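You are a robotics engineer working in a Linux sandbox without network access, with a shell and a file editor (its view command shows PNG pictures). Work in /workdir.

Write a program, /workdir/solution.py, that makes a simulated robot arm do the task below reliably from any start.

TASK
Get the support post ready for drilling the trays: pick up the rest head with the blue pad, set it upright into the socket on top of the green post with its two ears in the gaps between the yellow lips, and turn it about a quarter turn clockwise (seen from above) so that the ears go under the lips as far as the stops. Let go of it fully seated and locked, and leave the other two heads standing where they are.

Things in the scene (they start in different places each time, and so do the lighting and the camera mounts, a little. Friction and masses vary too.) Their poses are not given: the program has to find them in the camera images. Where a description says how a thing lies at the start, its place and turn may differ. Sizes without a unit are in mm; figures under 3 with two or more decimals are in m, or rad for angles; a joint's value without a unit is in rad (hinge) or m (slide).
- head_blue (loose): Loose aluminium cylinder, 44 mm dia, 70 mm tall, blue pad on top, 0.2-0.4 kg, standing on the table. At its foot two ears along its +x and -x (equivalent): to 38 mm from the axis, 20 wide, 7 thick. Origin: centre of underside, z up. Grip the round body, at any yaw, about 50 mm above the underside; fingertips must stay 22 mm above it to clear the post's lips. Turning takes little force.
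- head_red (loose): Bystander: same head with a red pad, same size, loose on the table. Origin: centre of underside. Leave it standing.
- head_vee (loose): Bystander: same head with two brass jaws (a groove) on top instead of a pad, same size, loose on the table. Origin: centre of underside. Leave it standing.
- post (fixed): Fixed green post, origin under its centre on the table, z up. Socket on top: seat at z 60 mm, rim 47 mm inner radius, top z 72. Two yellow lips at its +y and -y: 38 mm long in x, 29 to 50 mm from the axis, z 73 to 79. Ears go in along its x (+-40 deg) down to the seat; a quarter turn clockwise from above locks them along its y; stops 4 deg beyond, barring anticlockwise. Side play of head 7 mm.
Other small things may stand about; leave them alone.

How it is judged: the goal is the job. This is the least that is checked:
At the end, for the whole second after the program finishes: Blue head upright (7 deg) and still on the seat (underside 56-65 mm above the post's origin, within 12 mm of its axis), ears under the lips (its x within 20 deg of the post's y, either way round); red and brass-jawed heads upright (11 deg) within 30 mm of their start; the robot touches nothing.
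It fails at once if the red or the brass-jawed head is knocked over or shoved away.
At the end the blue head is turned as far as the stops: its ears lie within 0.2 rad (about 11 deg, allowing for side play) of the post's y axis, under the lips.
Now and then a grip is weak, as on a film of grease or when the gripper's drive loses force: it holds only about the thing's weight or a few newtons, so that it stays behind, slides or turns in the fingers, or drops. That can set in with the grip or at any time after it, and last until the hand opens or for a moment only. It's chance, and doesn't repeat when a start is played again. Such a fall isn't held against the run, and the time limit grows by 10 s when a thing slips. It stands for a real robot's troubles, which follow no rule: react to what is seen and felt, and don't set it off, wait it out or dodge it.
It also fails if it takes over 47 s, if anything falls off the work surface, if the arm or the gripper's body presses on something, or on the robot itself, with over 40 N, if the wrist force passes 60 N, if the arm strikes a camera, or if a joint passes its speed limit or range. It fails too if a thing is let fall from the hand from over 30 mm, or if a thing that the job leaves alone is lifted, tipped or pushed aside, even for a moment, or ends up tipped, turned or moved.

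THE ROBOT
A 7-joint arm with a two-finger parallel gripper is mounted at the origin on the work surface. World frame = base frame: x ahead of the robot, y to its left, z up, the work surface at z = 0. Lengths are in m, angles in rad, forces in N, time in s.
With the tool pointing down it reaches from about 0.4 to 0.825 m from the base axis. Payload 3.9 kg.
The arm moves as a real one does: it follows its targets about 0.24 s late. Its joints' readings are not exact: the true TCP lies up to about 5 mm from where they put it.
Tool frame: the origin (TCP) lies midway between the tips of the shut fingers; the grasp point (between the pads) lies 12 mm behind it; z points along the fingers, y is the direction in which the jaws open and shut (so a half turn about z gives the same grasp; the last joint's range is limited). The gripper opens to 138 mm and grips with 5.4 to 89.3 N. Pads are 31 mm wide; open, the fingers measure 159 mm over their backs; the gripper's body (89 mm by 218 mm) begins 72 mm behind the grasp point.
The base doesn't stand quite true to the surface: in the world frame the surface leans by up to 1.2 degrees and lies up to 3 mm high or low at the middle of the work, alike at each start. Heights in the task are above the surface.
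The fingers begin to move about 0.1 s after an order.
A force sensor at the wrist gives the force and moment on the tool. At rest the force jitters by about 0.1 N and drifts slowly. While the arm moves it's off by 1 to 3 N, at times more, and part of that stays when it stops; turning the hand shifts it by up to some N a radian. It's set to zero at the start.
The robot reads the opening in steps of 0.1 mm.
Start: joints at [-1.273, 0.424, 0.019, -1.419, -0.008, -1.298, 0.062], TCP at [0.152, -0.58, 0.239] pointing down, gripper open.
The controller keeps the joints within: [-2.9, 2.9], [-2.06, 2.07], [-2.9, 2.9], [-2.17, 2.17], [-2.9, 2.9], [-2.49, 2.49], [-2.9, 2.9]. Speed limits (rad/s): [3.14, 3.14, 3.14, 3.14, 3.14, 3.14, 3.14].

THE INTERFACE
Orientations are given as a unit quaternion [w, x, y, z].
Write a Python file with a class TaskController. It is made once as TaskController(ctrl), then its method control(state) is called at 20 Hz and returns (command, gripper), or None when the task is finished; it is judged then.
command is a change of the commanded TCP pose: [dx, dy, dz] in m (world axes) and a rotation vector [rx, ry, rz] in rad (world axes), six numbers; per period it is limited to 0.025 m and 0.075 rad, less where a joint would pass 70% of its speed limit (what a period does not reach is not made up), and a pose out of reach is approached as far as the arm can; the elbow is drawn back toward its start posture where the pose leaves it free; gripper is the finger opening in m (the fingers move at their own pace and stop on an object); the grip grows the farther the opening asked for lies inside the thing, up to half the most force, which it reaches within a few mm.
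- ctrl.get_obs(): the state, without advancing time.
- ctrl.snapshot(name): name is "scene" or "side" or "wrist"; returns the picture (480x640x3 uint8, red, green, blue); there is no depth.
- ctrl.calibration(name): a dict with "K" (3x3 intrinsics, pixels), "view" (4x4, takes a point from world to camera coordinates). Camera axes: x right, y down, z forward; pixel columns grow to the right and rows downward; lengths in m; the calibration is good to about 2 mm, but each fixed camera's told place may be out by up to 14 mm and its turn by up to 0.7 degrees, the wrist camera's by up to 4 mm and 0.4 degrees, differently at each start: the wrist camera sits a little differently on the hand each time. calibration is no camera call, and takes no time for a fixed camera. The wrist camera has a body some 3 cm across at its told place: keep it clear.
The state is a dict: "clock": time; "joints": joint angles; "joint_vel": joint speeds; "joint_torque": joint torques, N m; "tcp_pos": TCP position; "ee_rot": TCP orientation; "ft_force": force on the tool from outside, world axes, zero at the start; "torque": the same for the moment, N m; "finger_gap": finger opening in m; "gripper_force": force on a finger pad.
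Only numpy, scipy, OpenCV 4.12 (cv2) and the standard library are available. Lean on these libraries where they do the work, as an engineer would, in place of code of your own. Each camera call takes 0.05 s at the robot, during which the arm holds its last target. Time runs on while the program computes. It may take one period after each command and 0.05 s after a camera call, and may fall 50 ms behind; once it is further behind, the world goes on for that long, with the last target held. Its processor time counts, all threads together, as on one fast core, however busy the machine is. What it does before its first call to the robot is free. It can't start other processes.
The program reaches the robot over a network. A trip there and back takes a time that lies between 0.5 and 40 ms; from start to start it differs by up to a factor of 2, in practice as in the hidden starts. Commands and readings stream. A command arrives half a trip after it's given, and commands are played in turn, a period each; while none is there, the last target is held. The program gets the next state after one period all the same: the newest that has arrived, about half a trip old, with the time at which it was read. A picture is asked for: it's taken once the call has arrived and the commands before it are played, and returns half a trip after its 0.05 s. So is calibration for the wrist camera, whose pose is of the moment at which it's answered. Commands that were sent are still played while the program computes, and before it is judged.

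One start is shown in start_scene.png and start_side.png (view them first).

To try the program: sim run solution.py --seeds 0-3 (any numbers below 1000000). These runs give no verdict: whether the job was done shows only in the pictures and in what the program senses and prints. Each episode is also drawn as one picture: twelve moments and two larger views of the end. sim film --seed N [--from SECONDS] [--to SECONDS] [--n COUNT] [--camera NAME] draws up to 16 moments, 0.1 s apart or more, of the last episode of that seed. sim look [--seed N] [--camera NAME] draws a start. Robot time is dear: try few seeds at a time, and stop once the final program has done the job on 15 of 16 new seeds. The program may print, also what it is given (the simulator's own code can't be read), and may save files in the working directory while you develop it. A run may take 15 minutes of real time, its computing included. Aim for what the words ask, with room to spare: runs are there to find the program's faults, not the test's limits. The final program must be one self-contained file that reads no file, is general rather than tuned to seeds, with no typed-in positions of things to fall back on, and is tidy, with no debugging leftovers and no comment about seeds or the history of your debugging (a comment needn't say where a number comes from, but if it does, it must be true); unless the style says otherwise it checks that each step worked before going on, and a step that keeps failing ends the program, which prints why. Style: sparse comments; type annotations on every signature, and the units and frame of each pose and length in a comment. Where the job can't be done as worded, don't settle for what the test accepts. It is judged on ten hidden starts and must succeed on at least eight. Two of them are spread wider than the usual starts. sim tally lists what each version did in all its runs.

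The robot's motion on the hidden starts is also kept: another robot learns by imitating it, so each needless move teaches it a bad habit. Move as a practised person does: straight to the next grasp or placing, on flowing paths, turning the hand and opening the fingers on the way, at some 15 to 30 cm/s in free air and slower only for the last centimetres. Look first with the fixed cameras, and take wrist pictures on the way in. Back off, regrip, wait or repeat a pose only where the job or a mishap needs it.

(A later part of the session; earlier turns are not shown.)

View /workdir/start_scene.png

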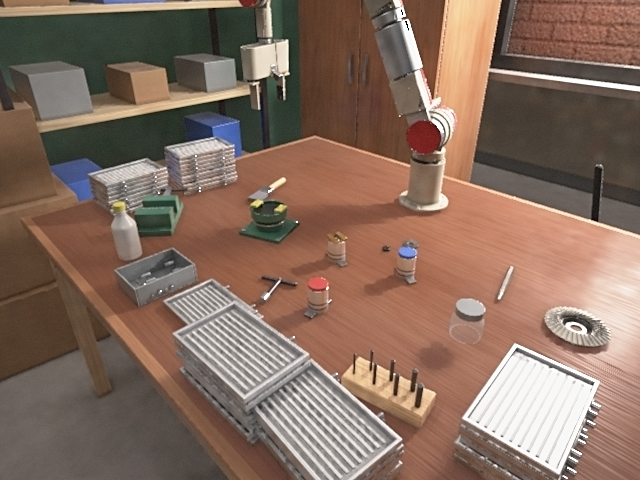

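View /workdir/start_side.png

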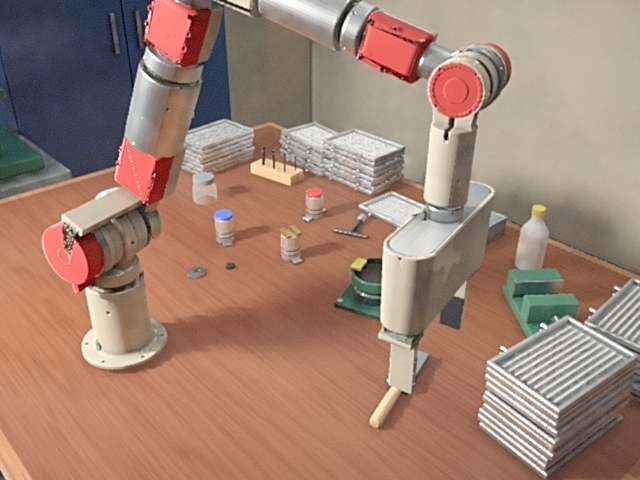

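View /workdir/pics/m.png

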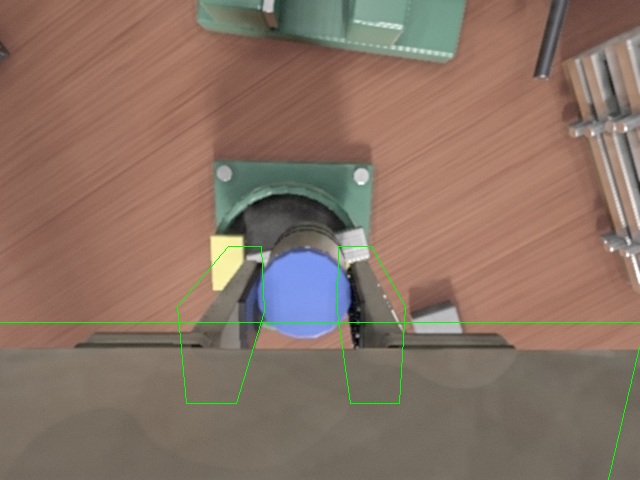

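```bash
cd /workdir; python3 - <<'E'
import re
s=open('solution.py').read()
s=s.replace("return np.minimum(2 * g - r - b, r - b)","return 1.5 * np.minimum(r, g) - 0.5 * np.maximum(r, g) - b - np.maximum(g - r, 0)")
open('solution.py','w').write(s)
E
cat > dev/y.py <<'E'
import sys; sys.path.insert(0,'/workdir')
from solution import *
t=[]
for i in [1,2,3,4,6,7,8,9,10,11,12,13]:
    im=cv2.imread(f'pics/look_{i}.png')[160:250,120:390]; f=im[...,::-1].astype(float); b=f.max(-1)+25
    y=yellow(f)/b; g=green(f)/b
    o=np.zeros_like(im); o[g>0.03]=(0,120,0); o[y>.12]=(120,0,0); o[y>.18]=(0,0,255); o[y>.25]=(0,255,255)
    t.append(cv2.resize(np.vstack([im,o]),None,fx=1.9,fy=1.9,interpolation=cv2.INTER_NEAREST))
cv2.imwrite('pics/m.png',np.vstack([np.hstack(t[i:i+3]) for i in range(0,12,3)]))
E
python3 dev/y.py
```

View /workdir/pics/m.png

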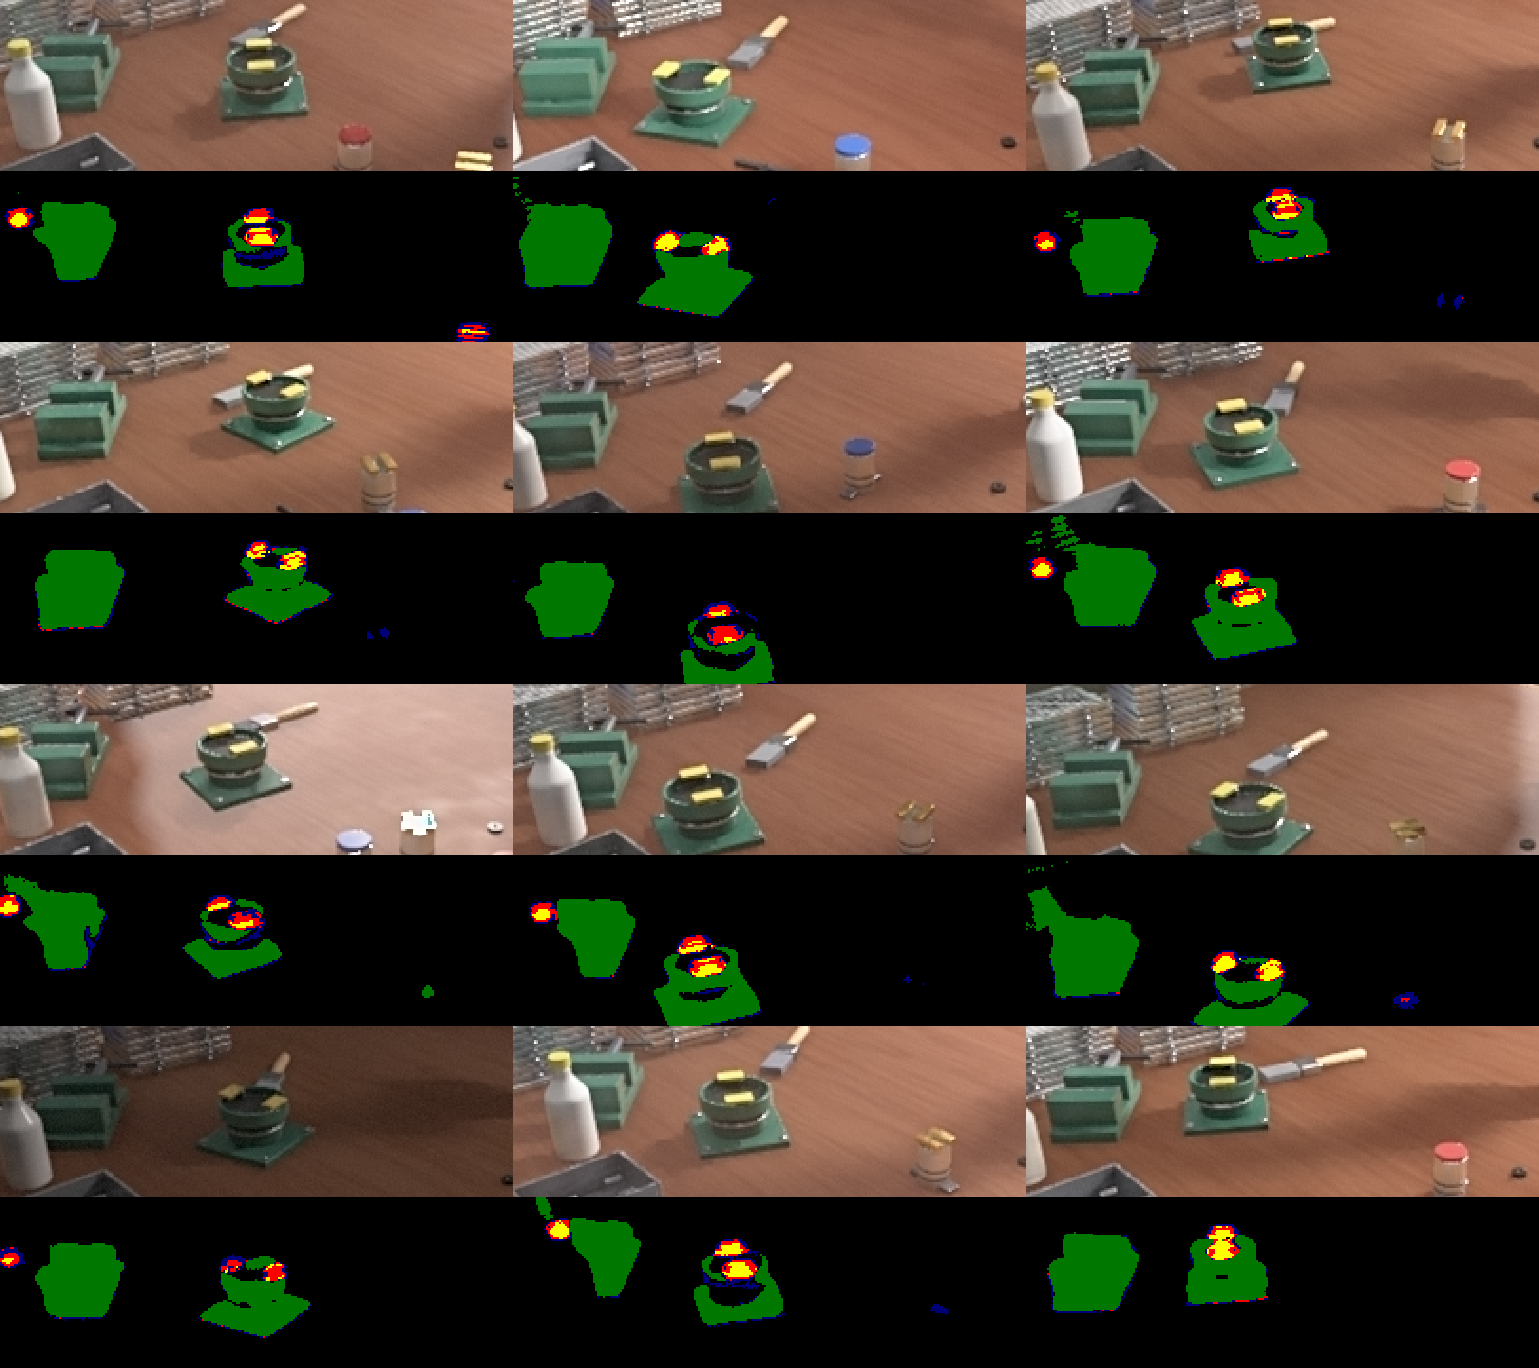

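```bash
cd /workdir; python3 - <<'E'
s=open('solution.py').read()
s=s.replace('''def silver(''','''def bright_yellow(rgb: Array) -> Array:
    return yellow(rgb) + rgb[..., :2].min(axis=-1)


def silver(''')
a=s.index("    for share in (0.15, 0.07):"); b=s.index("def measure_post")
s=s[:a]+'''    for share in (0.12, 0.06):
        # Colour bleeds into the dark socket, so only the brightest of the yellow counts.
        level = view.image[..., 0] * view.mask(yellow, share)
        mask = level > 0.65 * cv2.dilate(level, np.ones((9, 9), np.uint8))
        _, _, stats, centres = cv2.connectedComponentsWithStats(mask.astype(np.uint8))
        lips = []
        for area, centre in zip(stats[1:, cv2.CC_STAT_AREA], centres[1:]):
            if area >= 15:
                point = view.on_level(centre, (LIP_TOP + LIP_BOTTOM) / 2)
                if np.hypot(*point[:2]) < 0.9 and 1.5e-4 < area * view.pixel_size(point) ** 2 < 1.6e-3:
                    lips.append(point)
        found = []
        for a, b in combinations(lips, 2):
            if abs(np.linalg.norm(a - b) - LIP_INNER - LIP_OUTER) < 0.016:
                post = Placement(np.r_[(a + b)[:2] / 2, 0.0], wrap(heading(a - b) + np.pi / 2, np.pi))
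                around = post.place(np.vstack([ring(24) * 0.052 + UP * z for z in (0.01, 0.06)]))
                lip, seat = view.sample(bright_yellow, np.array([a, post.origin + UP * LIP_BOTTOM]))
                if seat < 0.6 * lip:
                    found.append((np.mean(view.sample(green, around) > 3), post))
        if found and (best := max(found, key=lambda item: item[0]))[0] > 0.2:
            return best[1]
    return None


'''+s[b:]
s=s.replace("fit_outline(view, yellow,","fit_outline(view, bright_yellow,")
s=s.replace('''[box((-0.018, 0.018), (s * (half - 0.002), s * (half + 0.015)), (-0.07, 0.002)) for s in (1, -1)]
        solids.append(box((-0.045, 0.015), (-0.11, 0.11), (-0.075,)))''','''[box((-0.014, 0.014), (s * (half - 0.001), s * (half + 0.012)), (-0.08, 0.0)) for s in (1, -1)]
        solids.append(box((-0.045, 0.012), (-0.11, 0.11), (-0.075,)))''')
# blur swells a bright shape: fit that too
s=s.replace('''    spread is the doubt in the guess's x, y, z (m) and yaw (rad). Also returns the share of the
    outline that was matched.''','''    spread is the doubt in the guess's x, y, z (m) and yaw (rad) and in how far blur swells the
    shape (m). Also returns the share of the outline that was matched.''')
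s=s.replace("change, matched = np.zeros(4), 0.0","change, matched = np.zeros(5), 0.0")
s=s.replace('''            return np.r_[((view.project(moved(trial).place(points[good])) - edges) * across).sum(axis=1), trial]''','''            outline = moved(trial).place(points[good] + normals[good] * trial[4] * spread[4])
            return np.r_[((view.project(outline) - edges) * across).sum(axis=1), trial]''')
s=s.replace("result.fun[:-4]","result.fun[:-5]").replace("[0.02, 0.02, 0.05, 0.0]","[0.02, 0.02, 0.05, 0.0, 0.0]")
s=s.replace("[0.01, 0.01, 0.004, 0.2]","[0.01, 0.01, 0.004, 0.2, 0.001]").replace("[0.004, 0.004, 0.001, 0.03] if self.post_measured else [0.02, 0.02, 0.003, 0.2]","[0.004, 0.004, 0.001, 0.03, 0.0005] if self.post_measured else [0.02, 0.02, 0.003, 0.2, 0.0005]")
open('solution.py','w').write(s)
E
sed -i 's/\[.01,.01,.004,.2\]/[.01,.01,.004,.2,.001]/' dev/off.py; python3 dev/off.py | grep -E "spot|post"
for s in $(seq 12 35); do sim look --seed $s; done >/dev/null
cat > dev/z.py <<'E'
import sys; sys.path.insert(0,'/workdir')
from solution import *
import pickle
np.set_printoptions(precision=0,suppress=True,linewidth=200)
c=pickle.load(open('data/ex_1802.pkl','rb'))['pics'][0]['cal']; t=[]
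for i in [1,2,3,4]+list(range(6,38)):
    im=cv2.imread(f'pics/look_{i}.png'); v=View(im[...,::-1].copy(),c['K'],np.linalg.inv(c['view']),np.eye(4),0)
    g=spot_post(v); o=spot_pad(v,.068); print(i,g and (g.origin*1e3,round(np.degrees(g.yaw))),None if o is None else o*1e3)
    if g:
        for p in v.project(g.place(np.array([[0,.04,.079],[0,-.04,.079]]))): cv2.circle(im,tuple(map(int,p)),1,(255,0,255),-1)
    if o is not None:
        o[2]=0; y=EAR_YAWS[ear_contrast(v,o,[]).argmax()]; a,b=v.project(Placement(o,y).place(np.array([[.06,0,.007],[-.06,0,.007]]))).astype(int); cv2.line(im,tuple(map(int,a)),tuple(map(int,b)),(0,255,0))
    if i>13: t.append(cv2.resize(im[150:330,160:460],None,fx=1.3,fy=1.3))
cv2.imwrite('pics/m.png',np.vstack([np.hstack(t[i:i+4]) for i in range(0,24,4)]))
E
python3 dev/z.py
```

View /workdir/pics/m.png

```text
scene start spot [ 495.  -191.1    0. ] -34 pad [563.7 134.6  68. ] ears -2 56 15ms
wrist out spot [ 483.1 -216.5    0. ] -39 post [ 483.1 -216.4    2.7] -31.0 17ms
wrist out spot [ 481.4 -217.3    0. ] -32 post [ 482.7 -217.4    0.5] -31.8 14ms
wrist out spot [ 489.7 -224.7    0. ] -31 head [574.9 152.1   3.2] tool [ -35.  -216.3  181.5] ears 0 94 post [ 484.6 -219.3    0.1] -31.8 23ms
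wrist out spot [ 517.6 -144.8    0. ] -57 head [573.9 152.4  -4.4] tool [  2.1 -99.2 182.6] ears 0 109 27ms
scene lift spot [ 454.  -252.6    0. ] -34 pad [563.1 131.3  68. ] ears -4 59 12ms
side lift spot [ 467.4 -236.5    0. ] -33 pad [554.1 119.6  68. ] ears 76 57 11ms
wrist carry spot [ 468.  -247.2    0. ] -35 head [576.  119.4   2. ] tool [  19.2 -199.3  160.3] ears -4 107 post [ 470.5 -243.     4.2] -34.7 22ms
wrist carry spot [ 470.9 -243.3    0. ] -35 post [ 472.  -242.3    1.8] -34.6 14ms
wrist carry spot [ 475.6 -232.1    0. ] -34 post [ 476.2 -232.7    1.3] -33.3 12ms
wrist hover spot [ 477.  -230.7    0. ] -33 post [ 477.4 -231.5    1.6] -33.1 13ms
scene hover spot [ 454.2 -252.5    0. ] -34 pad [563.6 131.6  68. ] ears -4 59 11ms
side hover spot [ 467.3 -236.4    0. ] -33 pad [554.3 120.1  68. ] ears 76 57 11ms
wrist hover2 spot [ 477.5 -231.5    0. ] -32 post [ 476.9 -231.6    0.8] -33.2 13ms
scene start spot [ 502.2 -368.1    0. ] -33 pad [519.6 177.   68. ] ears -64 91 13ms
wrist out spot [ 461.8 -334.4    0. ] 58 18ms
wrist out spot [ 525.5 -315.6    0. ] -31 post [ 525.1 -315.4    0.4] -30.6 16ms
wrist out spot [ 523.7 -312.     0. ] -30 post [ 522.8 -313.4    0.4] -30.3 17ms
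wrist out spot [ 520.7 -316.3    0. ] -31 post [ 522.2 -313.1    0.1] -30.5 17ms
scene lift spot [ 501.7 -368.4    0. ] -33 pad [342.   -5.8  68. ] ears -22 33 12ms
side lift spot [ 539.2 -314.9    0. ] -32 pad [697.2 433.3  68. ] ears 8 40 13ms
wrist carry spot [ 506.3 -357.3    0. ] -34 head [ 511.4 -251.8  114.4] tool [ 0.1  2.  50.3] ears 82 96 post [ 506.8 -355.7    0.3] -34.1 23ms
wrist carry spot [ 508.1 -351.1    0. ] -31 head [ 508.3 -347.3  113. ] tool [-0.3  1.6 50.7] ears 72 105 post [ 506.4 -346.2    0.6] -33.4 24ms
scene hover spot [ 502.7 -369.9    0. ] -31 9ms
side hover spot [ 537.8 -314.4    0. ] -30 pad [ 692.9 -206.5   68. ] ears 30 29 12ms
1 (array([ 495., -191.,    0.]), -33) [564. 135.  68.]
2 (array([ 582., -278.,    0.]), 32) [538.  33.  68.]
3 (array([ 403., -329.,    0.]), -28) [624. 128.  68.]
4 (array([ 407., -273.,    0.]), 6) [525. 150.  68.]
6 (array([ 609., -156.,    0.]), -27) [458. -46.  68.]
7 (array([ 545., -240.,    0.]), -17) [ 432. -741.   68.]
8 (array([ 487., -282.,    0.]), -7) [546.  65.  68.]
9 (array([ 619., -197.,    0.]), -19) [318. 252.  68.]
10 (array([ 602., -137.,    0.]), 23) [666. 188.  68.]
11 (array([ 497., -211.,    0.]), 19) [578. 143.  68.]
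12 (array([ 511., -273.,    0.]), -26) [564. 142.  68.]
13 (array([ 508., -347.,    0.]), -34) [518. 176.  68.]
14 (array([504., -77.,   0.]), -23) [536. 166.  68.]
15 (array([ 479., -119.,    0.]), -15) [512.  90.  68.]
16 (array([ 473., -169.,    0.]), 23) [ 444. -750.   68.]
17 (array([ 561., -276.,    0.]), -32) [492. 230.  68.]
18 (array([ 588., -192.,    0.]), -8) [448. -49.  68.]
19 (array([ 547., -282.,    0.]), -7) [410. 290.  68.]
20 (array([ 445., -289.,    0.]), -31) [518. 306.  68.]
21 (array([ 522., -225.,    0.]), -29) [519.  61.  68.]
22 (array([ 522., -333.,    0.]), 1) [508. 129.  68.]
23 (array([ 421., -219.,    0.]), -28) [512. 229.  68.]
24 (array([ 612., -119.,    0.]), 12) None
25 (array([ 601., -237.,    0.]), -27) [545. 240.  68.]
26 (array([ 410., -145.,    0.]), 0) [562. 175.  68.]
27 (array([ 400., -250.,    0.]), -11) [571. 232.  68.]
28 (array([ 466., -166.,    0.]), 18) [424. 331.  68.]
29 (array([ 497., -285.,    0.]), -12) [588. 193.  68.]
30 (array([ 495., -120.,    0.]), -30) [573. 297.  68.]
31 (array([ 405., -266.,    0.]), -16) [528. 367.  68.]
32 (array([ 597., -244.,    0.]), 7) [461.   8.  68.]
33 (array([ 533., -323.,    0.]), 1) [349. 321.  68.]
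34 (array([ 401., -109.,    0.]), -9) [534. 147.  68.]
35 (array([ 607., -183.,    0.]), -37) [449. 281.  68.]
36 (array([ 519., -225.,    0.]), 10) [553. 181.  68.]
37 (array([ 464., -308.,    0.]), 32) [467. -64.  68.]
```

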